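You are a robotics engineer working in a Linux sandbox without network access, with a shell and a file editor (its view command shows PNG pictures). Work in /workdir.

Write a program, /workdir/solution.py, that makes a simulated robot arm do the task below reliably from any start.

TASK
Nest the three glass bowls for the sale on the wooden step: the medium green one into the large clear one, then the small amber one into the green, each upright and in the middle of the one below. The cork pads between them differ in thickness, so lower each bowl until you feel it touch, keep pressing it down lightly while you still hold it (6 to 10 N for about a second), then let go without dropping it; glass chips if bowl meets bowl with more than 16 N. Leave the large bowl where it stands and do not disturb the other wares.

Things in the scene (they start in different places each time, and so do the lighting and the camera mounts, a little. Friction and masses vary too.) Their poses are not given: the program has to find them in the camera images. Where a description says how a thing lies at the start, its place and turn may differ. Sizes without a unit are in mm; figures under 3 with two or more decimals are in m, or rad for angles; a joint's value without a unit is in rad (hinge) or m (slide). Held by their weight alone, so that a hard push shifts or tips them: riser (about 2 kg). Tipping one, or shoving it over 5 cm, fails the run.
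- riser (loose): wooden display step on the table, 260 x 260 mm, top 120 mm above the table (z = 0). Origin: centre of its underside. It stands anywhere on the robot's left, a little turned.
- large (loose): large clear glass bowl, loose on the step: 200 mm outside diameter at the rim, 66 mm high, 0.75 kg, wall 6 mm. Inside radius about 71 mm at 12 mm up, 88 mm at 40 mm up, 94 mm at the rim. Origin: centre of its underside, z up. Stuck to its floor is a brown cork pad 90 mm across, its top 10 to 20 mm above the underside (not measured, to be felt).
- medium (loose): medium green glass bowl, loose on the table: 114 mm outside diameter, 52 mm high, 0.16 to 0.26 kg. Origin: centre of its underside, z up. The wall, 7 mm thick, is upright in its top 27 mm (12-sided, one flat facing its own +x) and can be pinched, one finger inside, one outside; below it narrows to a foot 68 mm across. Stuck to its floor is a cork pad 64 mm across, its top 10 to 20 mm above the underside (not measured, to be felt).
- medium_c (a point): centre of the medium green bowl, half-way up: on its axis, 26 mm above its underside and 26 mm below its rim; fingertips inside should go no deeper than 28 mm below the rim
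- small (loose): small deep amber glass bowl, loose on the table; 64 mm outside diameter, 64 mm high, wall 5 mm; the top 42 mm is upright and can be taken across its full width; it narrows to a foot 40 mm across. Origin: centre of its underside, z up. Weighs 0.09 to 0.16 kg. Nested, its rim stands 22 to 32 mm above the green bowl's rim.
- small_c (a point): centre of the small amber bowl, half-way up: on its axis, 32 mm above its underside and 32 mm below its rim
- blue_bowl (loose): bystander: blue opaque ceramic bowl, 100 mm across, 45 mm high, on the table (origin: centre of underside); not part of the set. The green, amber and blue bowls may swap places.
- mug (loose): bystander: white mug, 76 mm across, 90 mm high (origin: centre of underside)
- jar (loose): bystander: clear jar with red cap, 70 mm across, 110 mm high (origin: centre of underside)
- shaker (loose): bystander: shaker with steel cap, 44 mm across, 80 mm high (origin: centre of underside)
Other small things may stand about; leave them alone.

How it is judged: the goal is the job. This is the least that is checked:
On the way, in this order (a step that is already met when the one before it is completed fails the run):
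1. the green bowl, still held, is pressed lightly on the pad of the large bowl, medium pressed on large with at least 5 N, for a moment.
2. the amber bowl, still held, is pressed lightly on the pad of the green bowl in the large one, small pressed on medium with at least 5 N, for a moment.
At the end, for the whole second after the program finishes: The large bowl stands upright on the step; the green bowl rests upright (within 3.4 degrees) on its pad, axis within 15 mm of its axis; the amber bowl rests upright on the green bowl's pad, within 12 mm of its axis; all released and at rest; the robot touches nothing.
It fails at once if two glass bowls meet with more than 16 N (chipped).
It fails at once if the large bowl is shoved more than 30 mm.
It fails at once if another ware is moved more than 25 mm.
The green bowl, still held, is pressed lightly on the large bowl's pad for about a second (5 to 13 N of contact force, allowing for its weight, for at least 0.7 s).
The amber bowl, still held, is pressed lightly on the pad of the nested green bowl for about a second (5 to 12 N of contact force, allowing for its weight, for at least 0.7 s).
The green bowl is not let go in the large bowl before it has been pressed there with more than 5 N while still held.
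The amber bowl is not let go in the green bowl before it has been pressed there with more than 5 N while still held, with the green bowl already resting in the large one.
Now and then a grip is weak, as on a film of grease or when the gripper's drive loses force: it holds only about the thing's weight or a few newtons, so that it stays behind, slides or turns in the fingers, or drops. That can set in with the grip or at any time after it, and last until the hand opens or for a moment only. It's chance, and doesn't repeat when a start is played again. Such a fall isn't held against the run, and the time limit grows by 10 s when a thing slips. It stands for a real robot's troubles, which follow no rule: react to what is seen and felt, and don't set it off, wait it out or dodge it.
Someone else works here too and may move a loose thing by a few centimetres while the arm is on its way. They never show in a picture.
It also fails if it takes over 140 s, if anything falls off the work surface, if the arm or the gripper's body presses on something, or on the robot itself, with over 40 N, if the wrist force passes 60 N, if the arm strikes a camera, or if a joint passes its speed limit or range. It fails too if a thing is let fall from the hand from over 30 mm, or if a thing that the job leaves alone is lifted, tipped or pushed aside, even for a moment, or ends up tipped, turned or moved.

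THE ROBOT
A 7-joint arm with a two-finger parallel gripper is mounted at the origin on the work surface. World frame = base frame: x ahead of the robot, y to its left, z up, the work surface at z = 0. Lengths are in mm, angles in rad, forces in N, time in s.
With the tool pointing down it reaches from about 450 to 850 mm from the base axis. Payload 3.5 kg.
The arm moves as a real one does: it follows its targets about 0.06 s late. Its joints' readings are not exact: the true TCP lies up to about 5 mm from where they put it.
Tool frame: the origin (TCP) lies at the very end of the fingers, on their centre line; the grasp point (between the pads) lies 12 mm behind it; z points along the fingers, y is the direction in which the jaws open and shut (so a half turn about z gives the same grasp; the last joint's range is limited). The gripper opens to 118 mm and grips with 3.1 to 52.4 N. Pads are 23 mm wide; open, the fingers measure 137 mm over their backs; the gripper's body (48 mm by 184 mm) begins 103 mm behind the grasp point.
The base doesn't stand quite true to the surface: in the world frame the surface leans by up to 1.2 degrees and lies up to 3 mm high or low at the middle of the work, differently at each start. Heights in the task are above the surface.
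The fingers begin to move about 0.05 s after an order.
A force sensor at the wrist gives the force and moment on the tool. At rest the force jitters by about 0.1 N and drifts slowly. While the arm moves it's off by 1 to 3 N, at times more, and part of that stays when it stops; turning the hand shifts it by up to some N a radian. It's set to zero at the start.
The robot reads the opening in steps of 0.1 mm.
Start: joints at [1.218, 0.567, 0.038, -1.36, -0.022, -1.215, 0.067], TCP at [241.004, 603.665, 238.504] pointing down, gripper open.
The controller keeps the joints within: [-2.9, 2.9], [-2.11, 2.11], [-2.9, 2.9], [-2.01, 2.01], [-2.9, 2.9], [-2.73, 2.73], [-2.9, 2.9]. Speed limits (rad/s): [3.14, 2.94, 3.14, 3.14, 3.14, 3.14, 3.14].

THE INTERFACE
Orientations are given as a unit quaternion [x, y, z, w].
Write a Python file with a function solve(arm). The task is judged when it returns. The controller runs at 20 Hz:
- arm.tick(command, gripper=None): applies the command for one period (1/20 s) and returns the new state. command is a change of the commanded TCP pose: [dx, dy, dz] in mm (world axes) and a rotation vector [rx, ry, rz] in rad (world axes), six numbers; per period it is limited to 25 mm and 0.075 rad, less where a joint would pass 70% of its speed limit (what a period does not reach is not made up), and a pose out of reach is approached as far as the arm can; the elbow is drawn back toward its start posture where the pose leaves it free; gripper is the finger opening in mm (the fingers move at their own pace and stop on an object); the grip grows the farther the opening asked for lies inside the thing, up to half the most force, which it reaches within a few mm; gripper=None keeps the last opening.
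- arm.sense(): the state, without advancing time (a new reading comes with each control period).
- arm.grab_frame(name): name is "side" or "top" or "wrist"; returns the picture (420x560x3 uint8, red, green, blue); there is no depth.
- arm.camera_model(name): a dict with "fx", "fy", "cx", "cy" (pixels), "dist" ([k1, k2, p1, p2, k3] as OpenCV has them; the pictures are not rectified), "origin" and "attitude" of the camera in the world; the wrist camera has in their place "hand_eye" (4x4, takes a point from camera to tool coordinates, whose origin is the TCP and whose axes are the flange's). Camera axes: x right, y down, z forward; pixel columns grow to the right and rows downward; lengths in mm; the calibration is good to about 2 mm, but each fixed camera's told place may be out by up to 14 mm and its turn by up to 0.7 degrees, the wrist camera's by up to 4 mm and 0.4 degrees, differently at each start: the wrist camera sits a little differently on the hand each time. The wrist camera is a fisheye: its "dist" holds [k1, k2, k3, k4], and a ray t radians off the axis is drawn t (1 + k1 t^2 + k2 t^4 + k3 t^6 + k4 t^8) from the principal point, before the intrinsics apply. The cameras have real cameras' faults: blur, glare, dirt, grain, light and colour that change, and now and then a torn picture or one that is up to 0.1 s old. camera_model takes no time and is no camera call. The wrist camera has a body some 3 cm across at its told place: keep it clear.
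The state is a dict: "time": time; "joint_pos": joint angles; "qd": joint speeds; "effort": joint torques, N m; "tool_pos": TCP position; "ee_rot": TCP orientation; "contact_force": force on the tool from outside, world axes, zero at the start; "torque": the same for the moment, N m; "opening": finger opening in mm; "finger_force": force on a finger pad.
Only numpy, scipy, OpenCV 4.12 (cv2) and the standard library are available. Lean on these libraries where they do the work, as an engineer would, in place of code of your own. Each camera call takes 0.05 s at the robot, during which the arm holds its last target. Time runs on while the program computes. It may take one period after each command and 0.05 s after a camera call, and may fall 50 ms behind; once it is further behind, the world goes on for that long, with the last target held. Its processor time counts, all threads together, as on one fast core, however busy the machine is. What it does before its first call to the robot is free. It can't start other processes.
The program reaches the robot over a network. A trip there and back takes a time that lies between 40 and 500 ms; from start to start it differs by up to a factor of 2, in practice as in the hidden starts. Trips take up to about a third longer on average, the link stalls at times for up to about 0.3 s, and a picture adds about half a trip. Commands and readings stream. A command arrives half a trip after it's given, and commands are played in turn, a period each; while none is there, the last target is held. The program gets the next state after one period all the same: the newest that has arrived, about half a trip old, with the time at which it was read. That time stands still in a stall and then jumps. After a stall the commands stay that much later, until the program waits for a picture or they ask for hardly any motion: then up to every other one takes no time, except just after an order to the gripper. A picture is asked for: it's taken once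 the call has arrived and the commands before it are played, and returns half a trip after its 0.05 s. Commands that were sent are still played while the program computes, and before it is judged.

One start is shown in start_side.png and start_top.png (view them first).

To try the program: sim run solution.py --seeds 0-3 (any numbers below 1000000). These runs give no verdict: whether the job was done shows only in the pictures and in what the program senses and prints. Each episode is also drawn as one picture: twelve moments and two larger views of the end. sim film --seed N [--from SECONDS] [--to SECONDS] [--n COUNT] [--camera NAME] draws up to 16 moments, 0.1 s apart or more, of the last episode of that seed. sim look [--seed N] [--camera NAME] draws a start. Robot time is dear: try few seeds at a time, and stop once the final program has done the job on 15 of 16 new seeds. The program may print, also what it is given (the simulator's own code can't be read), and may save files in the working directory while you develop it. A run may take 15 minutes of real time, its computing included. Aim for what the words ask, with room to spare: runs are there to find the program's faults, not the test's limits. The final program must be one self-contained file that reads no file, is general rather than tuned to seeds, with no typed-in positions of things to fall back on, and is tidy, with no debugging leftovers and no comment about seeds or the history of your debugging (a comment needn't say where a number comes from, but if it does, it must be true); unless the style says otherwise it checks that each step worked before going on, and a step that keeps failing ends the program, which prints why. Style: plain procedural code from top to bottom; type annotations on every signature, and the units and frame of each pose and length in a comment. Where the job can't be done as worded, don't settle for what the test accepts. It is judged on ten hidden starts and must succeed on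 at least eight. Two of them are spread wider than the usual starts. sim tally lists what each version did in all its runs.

View /workdir/start_side.png

View /workdir/start_top.png

```bash
cd /workdir; ls -la; sim --help; sim run --help; sim look --help; sim film --help; nproc; python3 -c "import numpy, scipy, cv2, sys; print(sys.version, numpy.__version__, scipy.__version__, cv2.__version__)"
```

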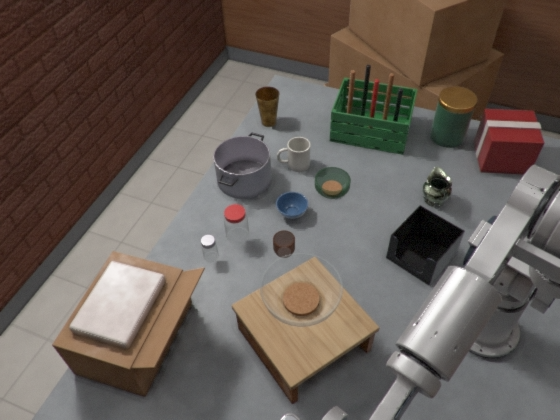

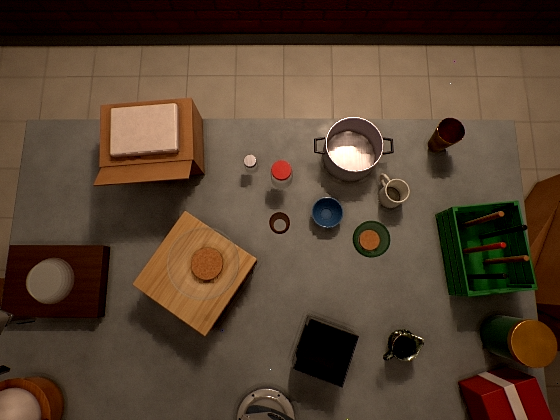

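```text
total 640
drwxr-xr-x  3 agent agent   4096 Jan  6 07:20 .
drwxr-xr-x 23 root  root    4096 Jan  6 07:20 ..
drwxr-xr-x  2 agent agent   4096 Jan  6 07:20 pics
-rw-r--r--  1 agent agent 318726 Jan  1  1970 start_side.png
-rw-r--r--  1 agent agent 320116 Jan  1  1970 start_top.png
usage: sim [-h] {run,look,film,tally} ...

positional arguments:
  {run,look,film,tally}

options:
  -h, --help            show this help message and exit
usage: sim run [-h] [--seeds SEEDS] [--film] program

positional arguments:
  program

options:
  -h, --help     show this help message and exit
  --seeds SEEDS
  --film
usage: sim look [-h] [--seed SEED] [--camera CAMERA]

options:
  -h, --help       show this help message and exit
  --seed SEED
  --camera CAMERA
usage: sim film [-h] [--seed SEED] [--from START] [--to STOP] [--n N]
                [--camera CAMERA]

options:
  -h, --help       show this help message and exit
  --seed SEED
  --from START
  --to STOP
  --n N
  --camera CAMERA
4
3.13.15 (main, Aug  5 2026, 12:25:43) [GCC 15.3.0] 2.3.5 1.16.1 4.12.0
```

```bash
cd /workdir; mkdir -p data; cat > probe.py <<'E'
import numpy as np, cv2, pickle, time, os
def solve(arm):
    s=arm.sense(); print(s)
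    d={'s':s}
    for n in ('side','top','wrist'):
        m=arm.camera_model(n); print(n,m)
        d[n]=(arm.grab_frame(n),m); print(arm.sense()['time'])
    for i in range(10):
        s=arm.tick([0]*6); print(s['time'],s['contact_force'])
    k=len([f for f in os.listdir('data') if f.startswith('p')])
    pickle.dump(d,open(f'data/p{k}.pkl','wb'))
E
time sim run probe.py --seeds 0; ls pics data; sim look --seed 1; sim look --seed 2 --camera top; sim tally
```

```text
seed 0: ran (3.36 s)
  peaks (forces smoothed over 0.04 s; joint_speed as a share of its limit): {'wrist_N': 0.02, 'joint_speed': 0.0}
  printed:
    {'time': 0.0, 'joint_pos': array([ 1.21780099,  0.56745288,  0.03861565, -1.36060632, -0.02201451,
           -1.21530367,  0.06700411]), 'qd': array([-0.00281476, -0.0007474 , -0.00215863,  0.00085167,  0.00134426,
            0.00351297,  0.00030796]), 'effort': array([-1.26909742e-01, -3.98021891e+01, -1.77339555e+00,  1.51858860e+01,
           -5.76099889e-01, -1.11167718e-02,  2.08794928e-02]), 'tool_pos': array([240.82500155, 603.44009477, 237.75311428]), 'ee_rot': array([ 8.27852139e-01,  5.60945965e-01, -5.71176883e-04,  3.66833954e-04]), 'contact_force': array([0., 0., 0.]), 'torque': array([-0.00281752, -0.00182248, -0.00423799]), 'finger_force': 0.0, 'opening': 117.971}
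    side {'fx': 532.4666666666667, 'fy': 532.4666666666667, 'cx': 284.98333333333335, 'cy': 223.5, 'dist': array([-0.0007,  0.    ,  0.    ,  0.    ,  0.    ]), 'origin': array([ 207.01775719,  802.69940647, 1287.79071551]), 'attitude': array([-0.19937284,  0.9223106 , -0.32325087,  0.07143181])}
    0.3167
    top {'fx': 378.0991666666667, 'fy': 377.6208333333334, 'cx': 283.57166666666666, 'cy': 209.75083333333333, 'dist': array([-0.0562 ,  0.06441,  0.0006 ,  0.00081, -0.02084]), 'origin': array([ 387.47245357,  -87.99063869, 1234.12562201]), 'attitude': array([ 0.70938849, -0.69784961,  0.06627828, -0.07335591])}
    0.7917
    wrist {'fx': 366.8875, 'fy': 366.625, 'cx': 279.5, 'cy': 209.5, 'dist': array([-0.012,  0.   ,  0.   ,  0.   ]), 'hand_eye': array([[ 7.01758602e-04, -9.63975453e-01, -2.65990287e-01,
             8.04584342e+01],
           [ 9.99999698e-01,  5.87893331e-04,  5.07701432e-04,
             1.86636197e+01],
           [-3.33037802e-04, -2.65990563e-01,  9.63975575e-01,
            -1.85157140e+02],
           [ 0.00000000e+00,  0.00000000e+00,  0.00000000e+00,
             1.00000000e+00]])}
    1.2333
    1.2833 [ 0.02551268 -0.03512681 -0.01165375]
    1.3917 [-0.11190106 -0.02666988 -0.01428154]
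    1.4333 [-0.00509902 -0.06721285  0.02003805]
    1.4833 [-0.03600713 -0.00450975  0.02066787]
    1.5417 [ 0.05618734  0.00038341 -0.03811149]
    1.5917 [ 0.01932342 -0.00537916  0.01751591]
    1.6167 [-0.01564642 -0.04442031 -0.024803  ]
    1.6667 [ 0.07035499 -0.00143803 -0.00337037]
    1.7 [ 0.05063138 -0.02836498 -0.03770086]
    1.75 [ 0.13972905  0.03456205 -0.0813426 ]
seed 0 drawn, picture: /workdir/pics/film_1_0.png
1 run
data:
p0.pkl

pics:
film_1_0.png
picture: /workdir/pics/look_1.png
picture: /workdir/pics/look_2.png
version 1, probe.py: 1 runs, on seeds 0; peak wrist force 0 N, highest fall 0 mm, largest shift of a thing to be left alone 0 mm
The program as it stands hasn't run.

real	0m4.948s
user	0m0.025s
sys	0m0.005s
```

View /workdir/pics/film_1_0.png

```bash
cd /workdir; for s in 1 2 3 4 5 6 7 8 9 10 11 12; do for c in top side wrist; do sim look --seed $s --camera $c >/dev/null; cp pics/look_$s.png data/look_${s}_$c.png; done; done; python3 -c "
import cv2,numpy as np
print(cv2.imread('data/look_1_top.png').shape)
for c in ('top','side','wrist'):
    im=[cv2.imread(f'data/look_{s}_{c}.png') for s in range(1,13)]
    cv2.imwrite(f'data/m_{c}.png',np.vstack([np.hstack(im[i:i+3]) for i in range(0,12,3)]))
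"; sim tally
```

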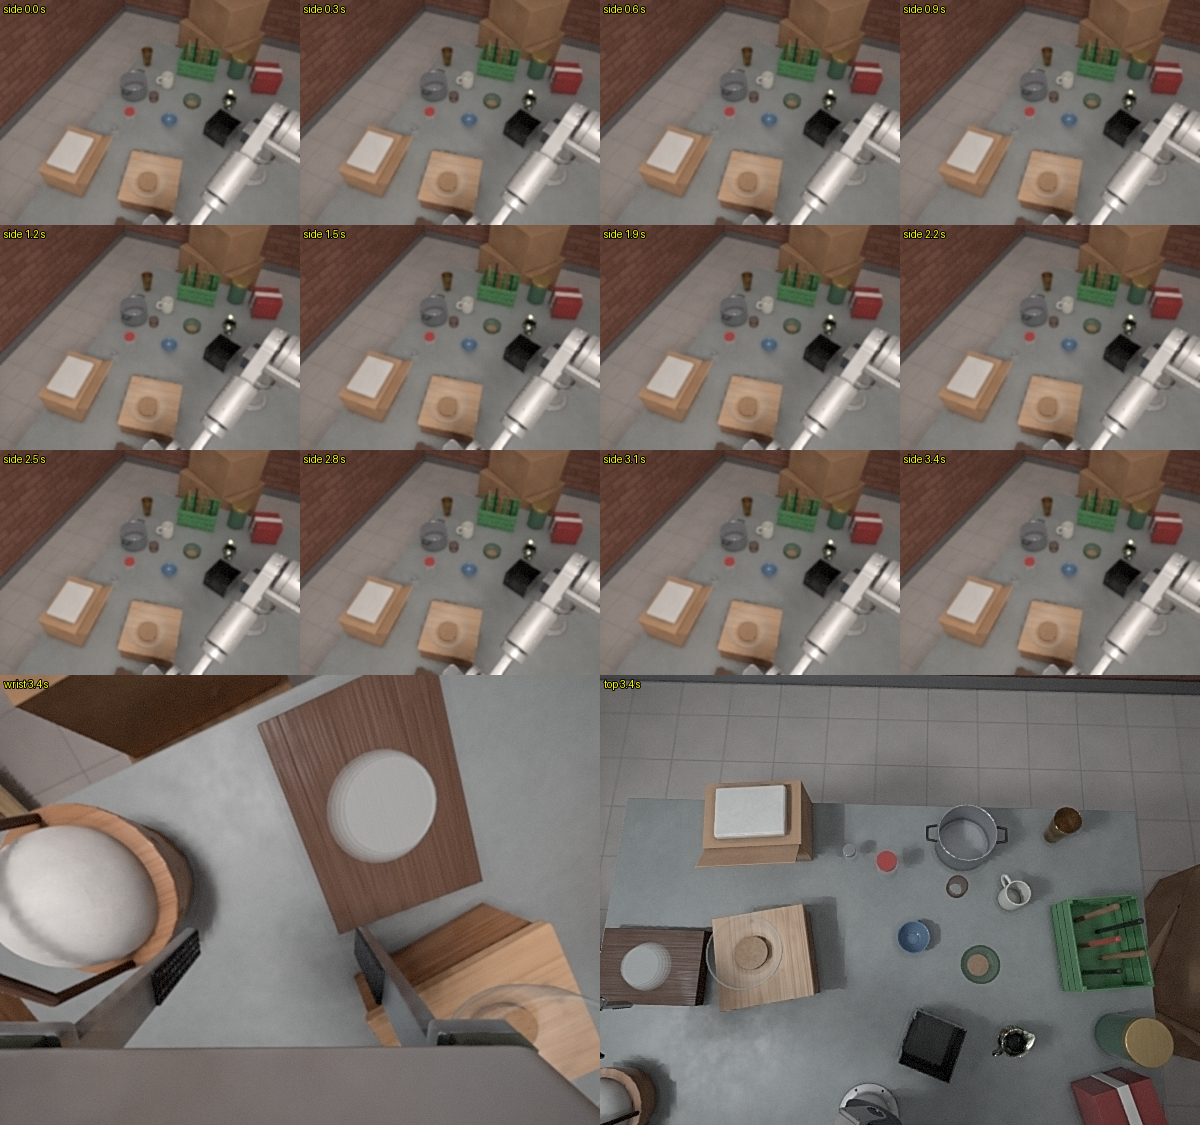

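```text
(420, 560, 3)
version 1, probe.py: 1 runs, on seeds 0; peak wrist force 0 N, highest fall 0 mm, largest shift of a thing to be left alone 0 mm
The program as it stands hasn't run.
```

View /workdir/data/m_top.png

View /workdir/data/m_side.png

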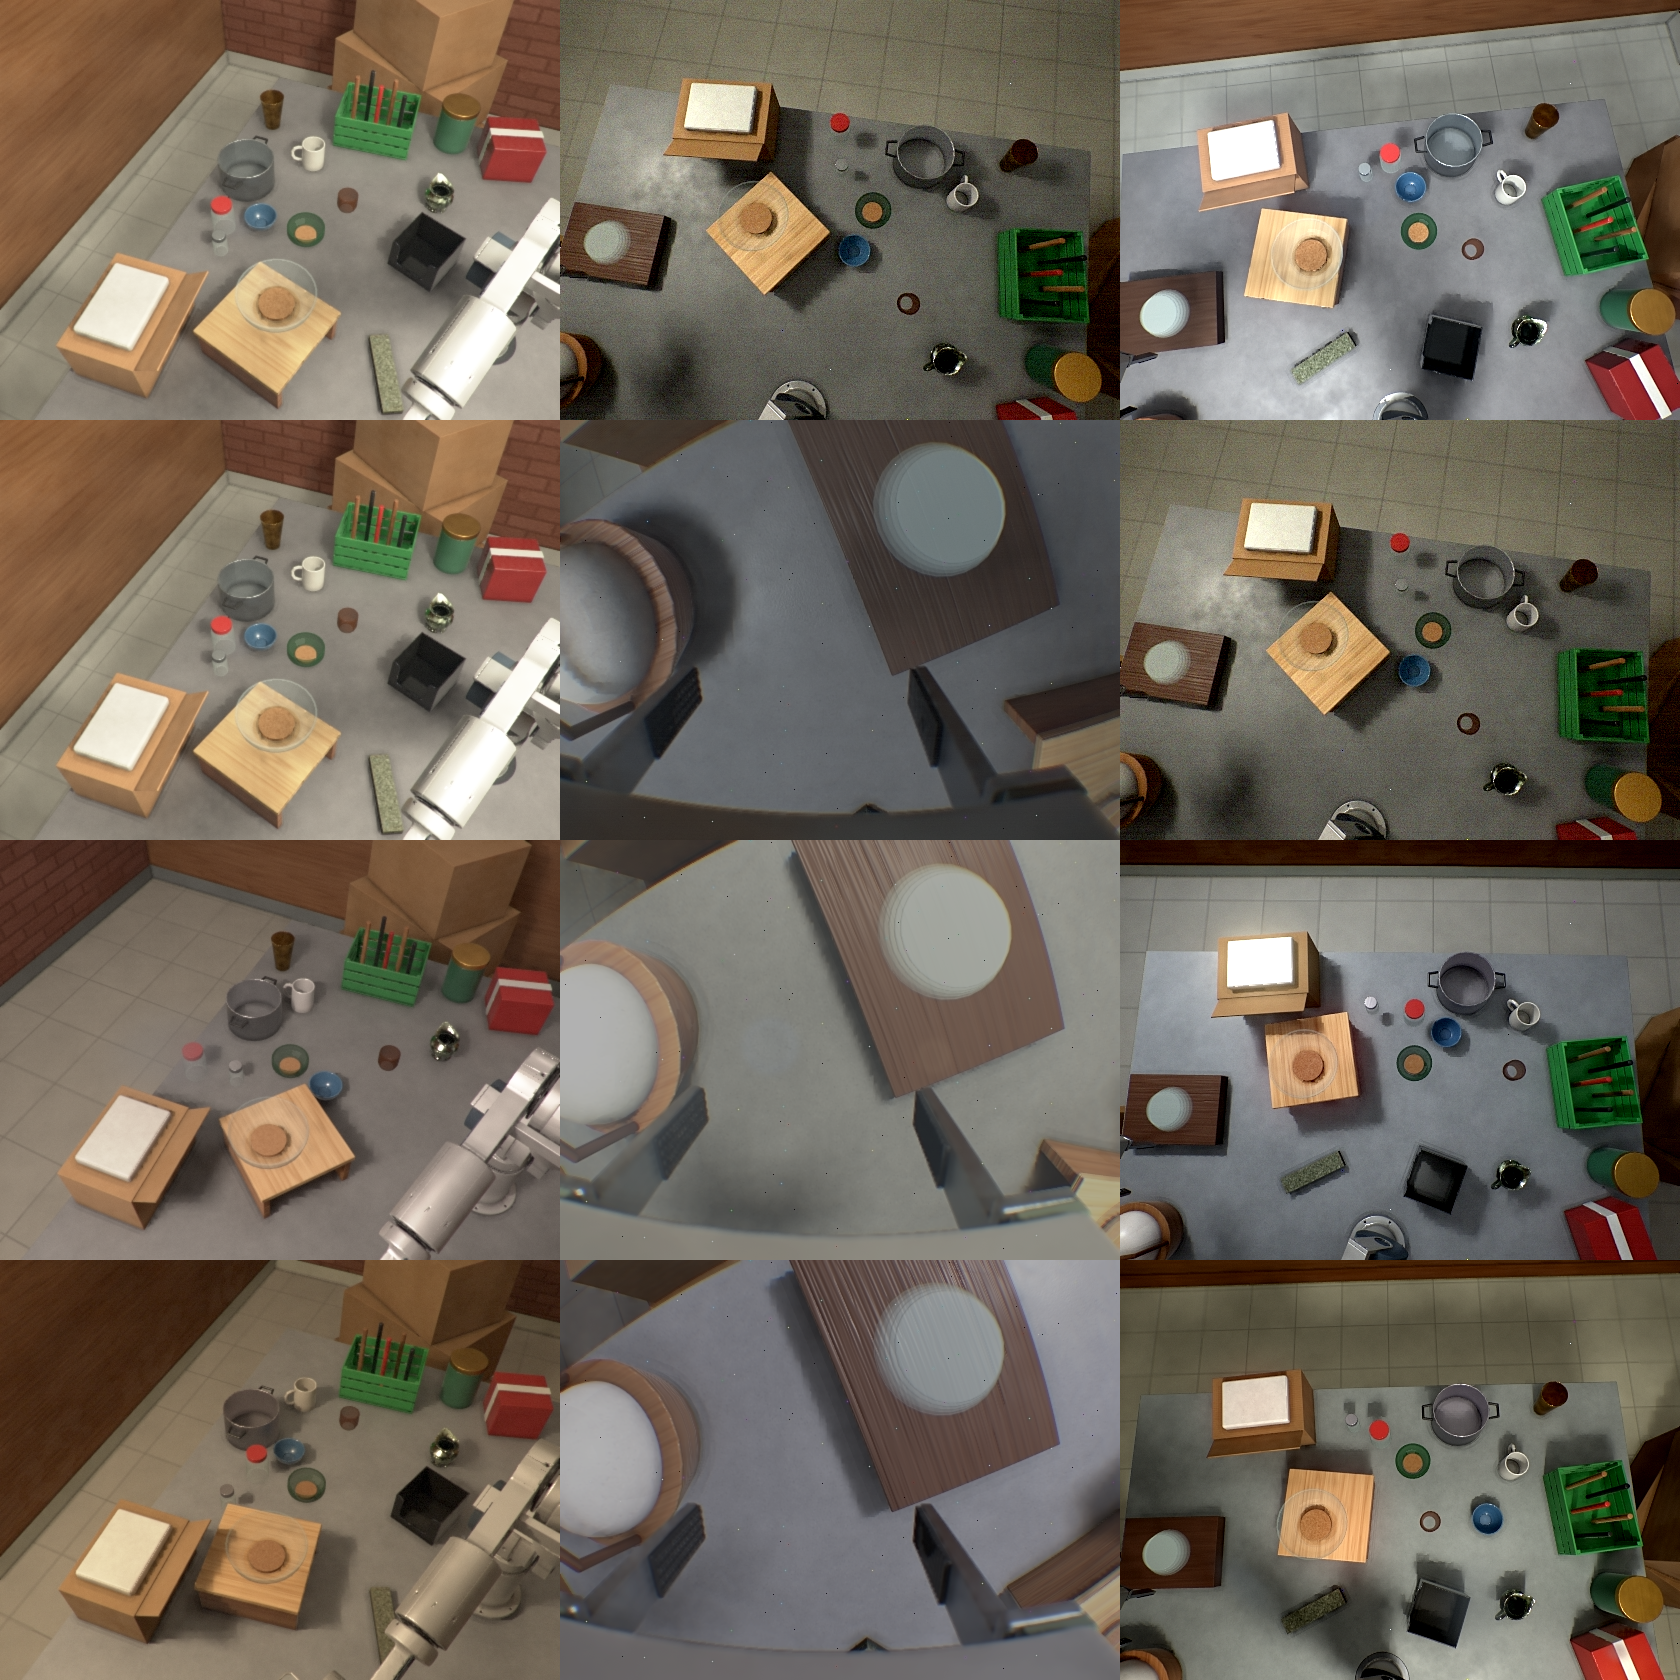

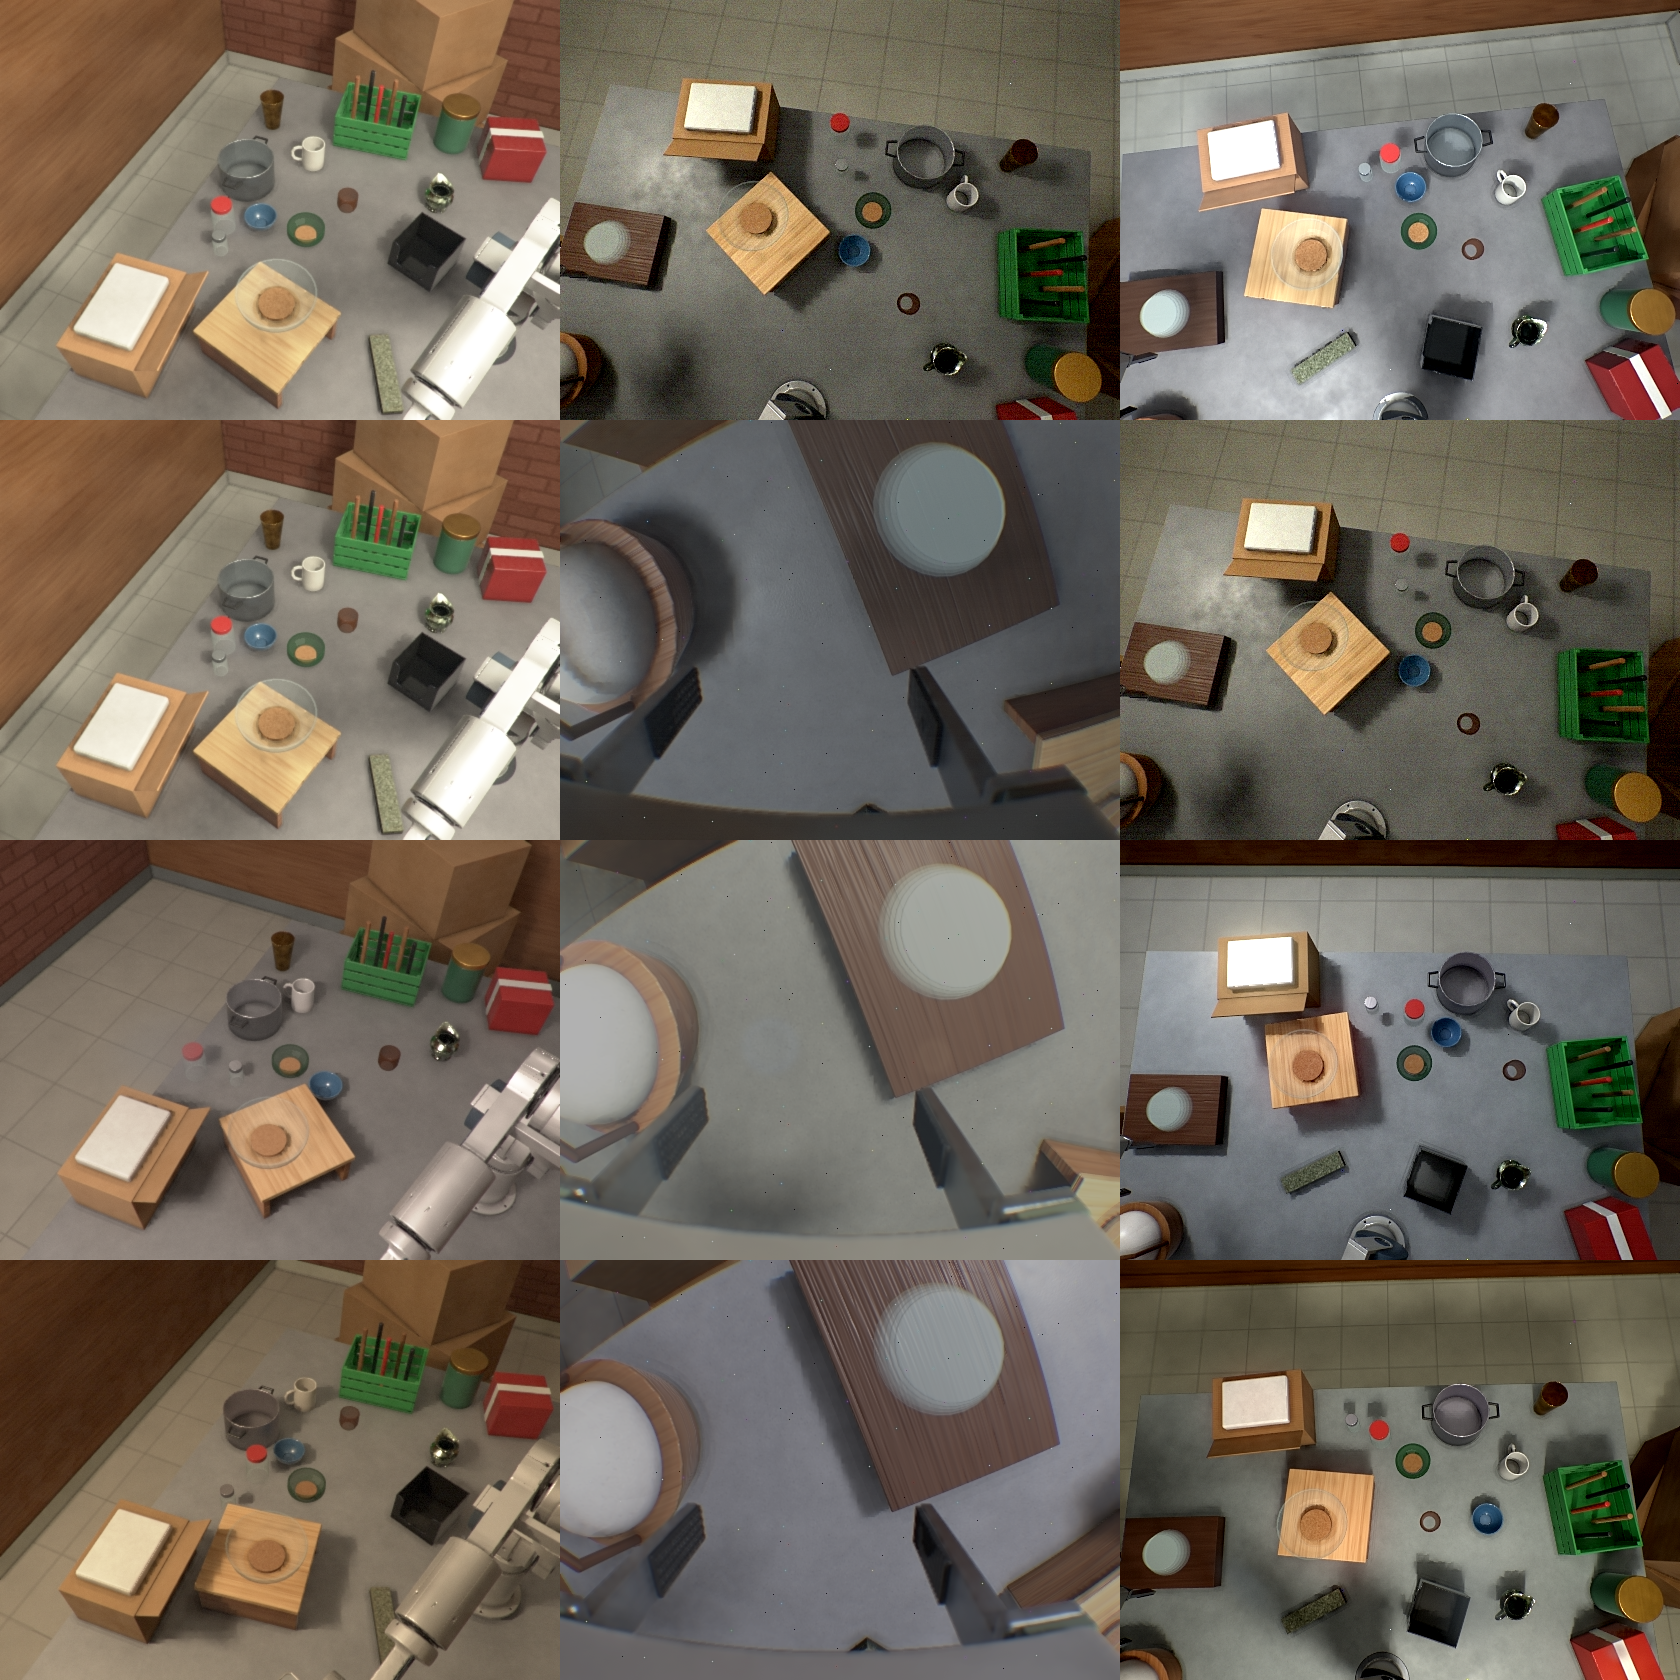

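```bash
cd /workdir; rm data/look_*; python3 -c "
import cv2,numpy as np
for k,c in enumerate(('top','side','wrist')):
    im=[cv2.imread(f'pics/look_{3+3*s+k}.png') for s in range(12)]
    cv2.imwrite(f'data/m_{c}.png',np.vstack([np.hstack(im[i:i+3]) for i in range(0,12,3)]))
"
```

View /workdir/data/m_top.png

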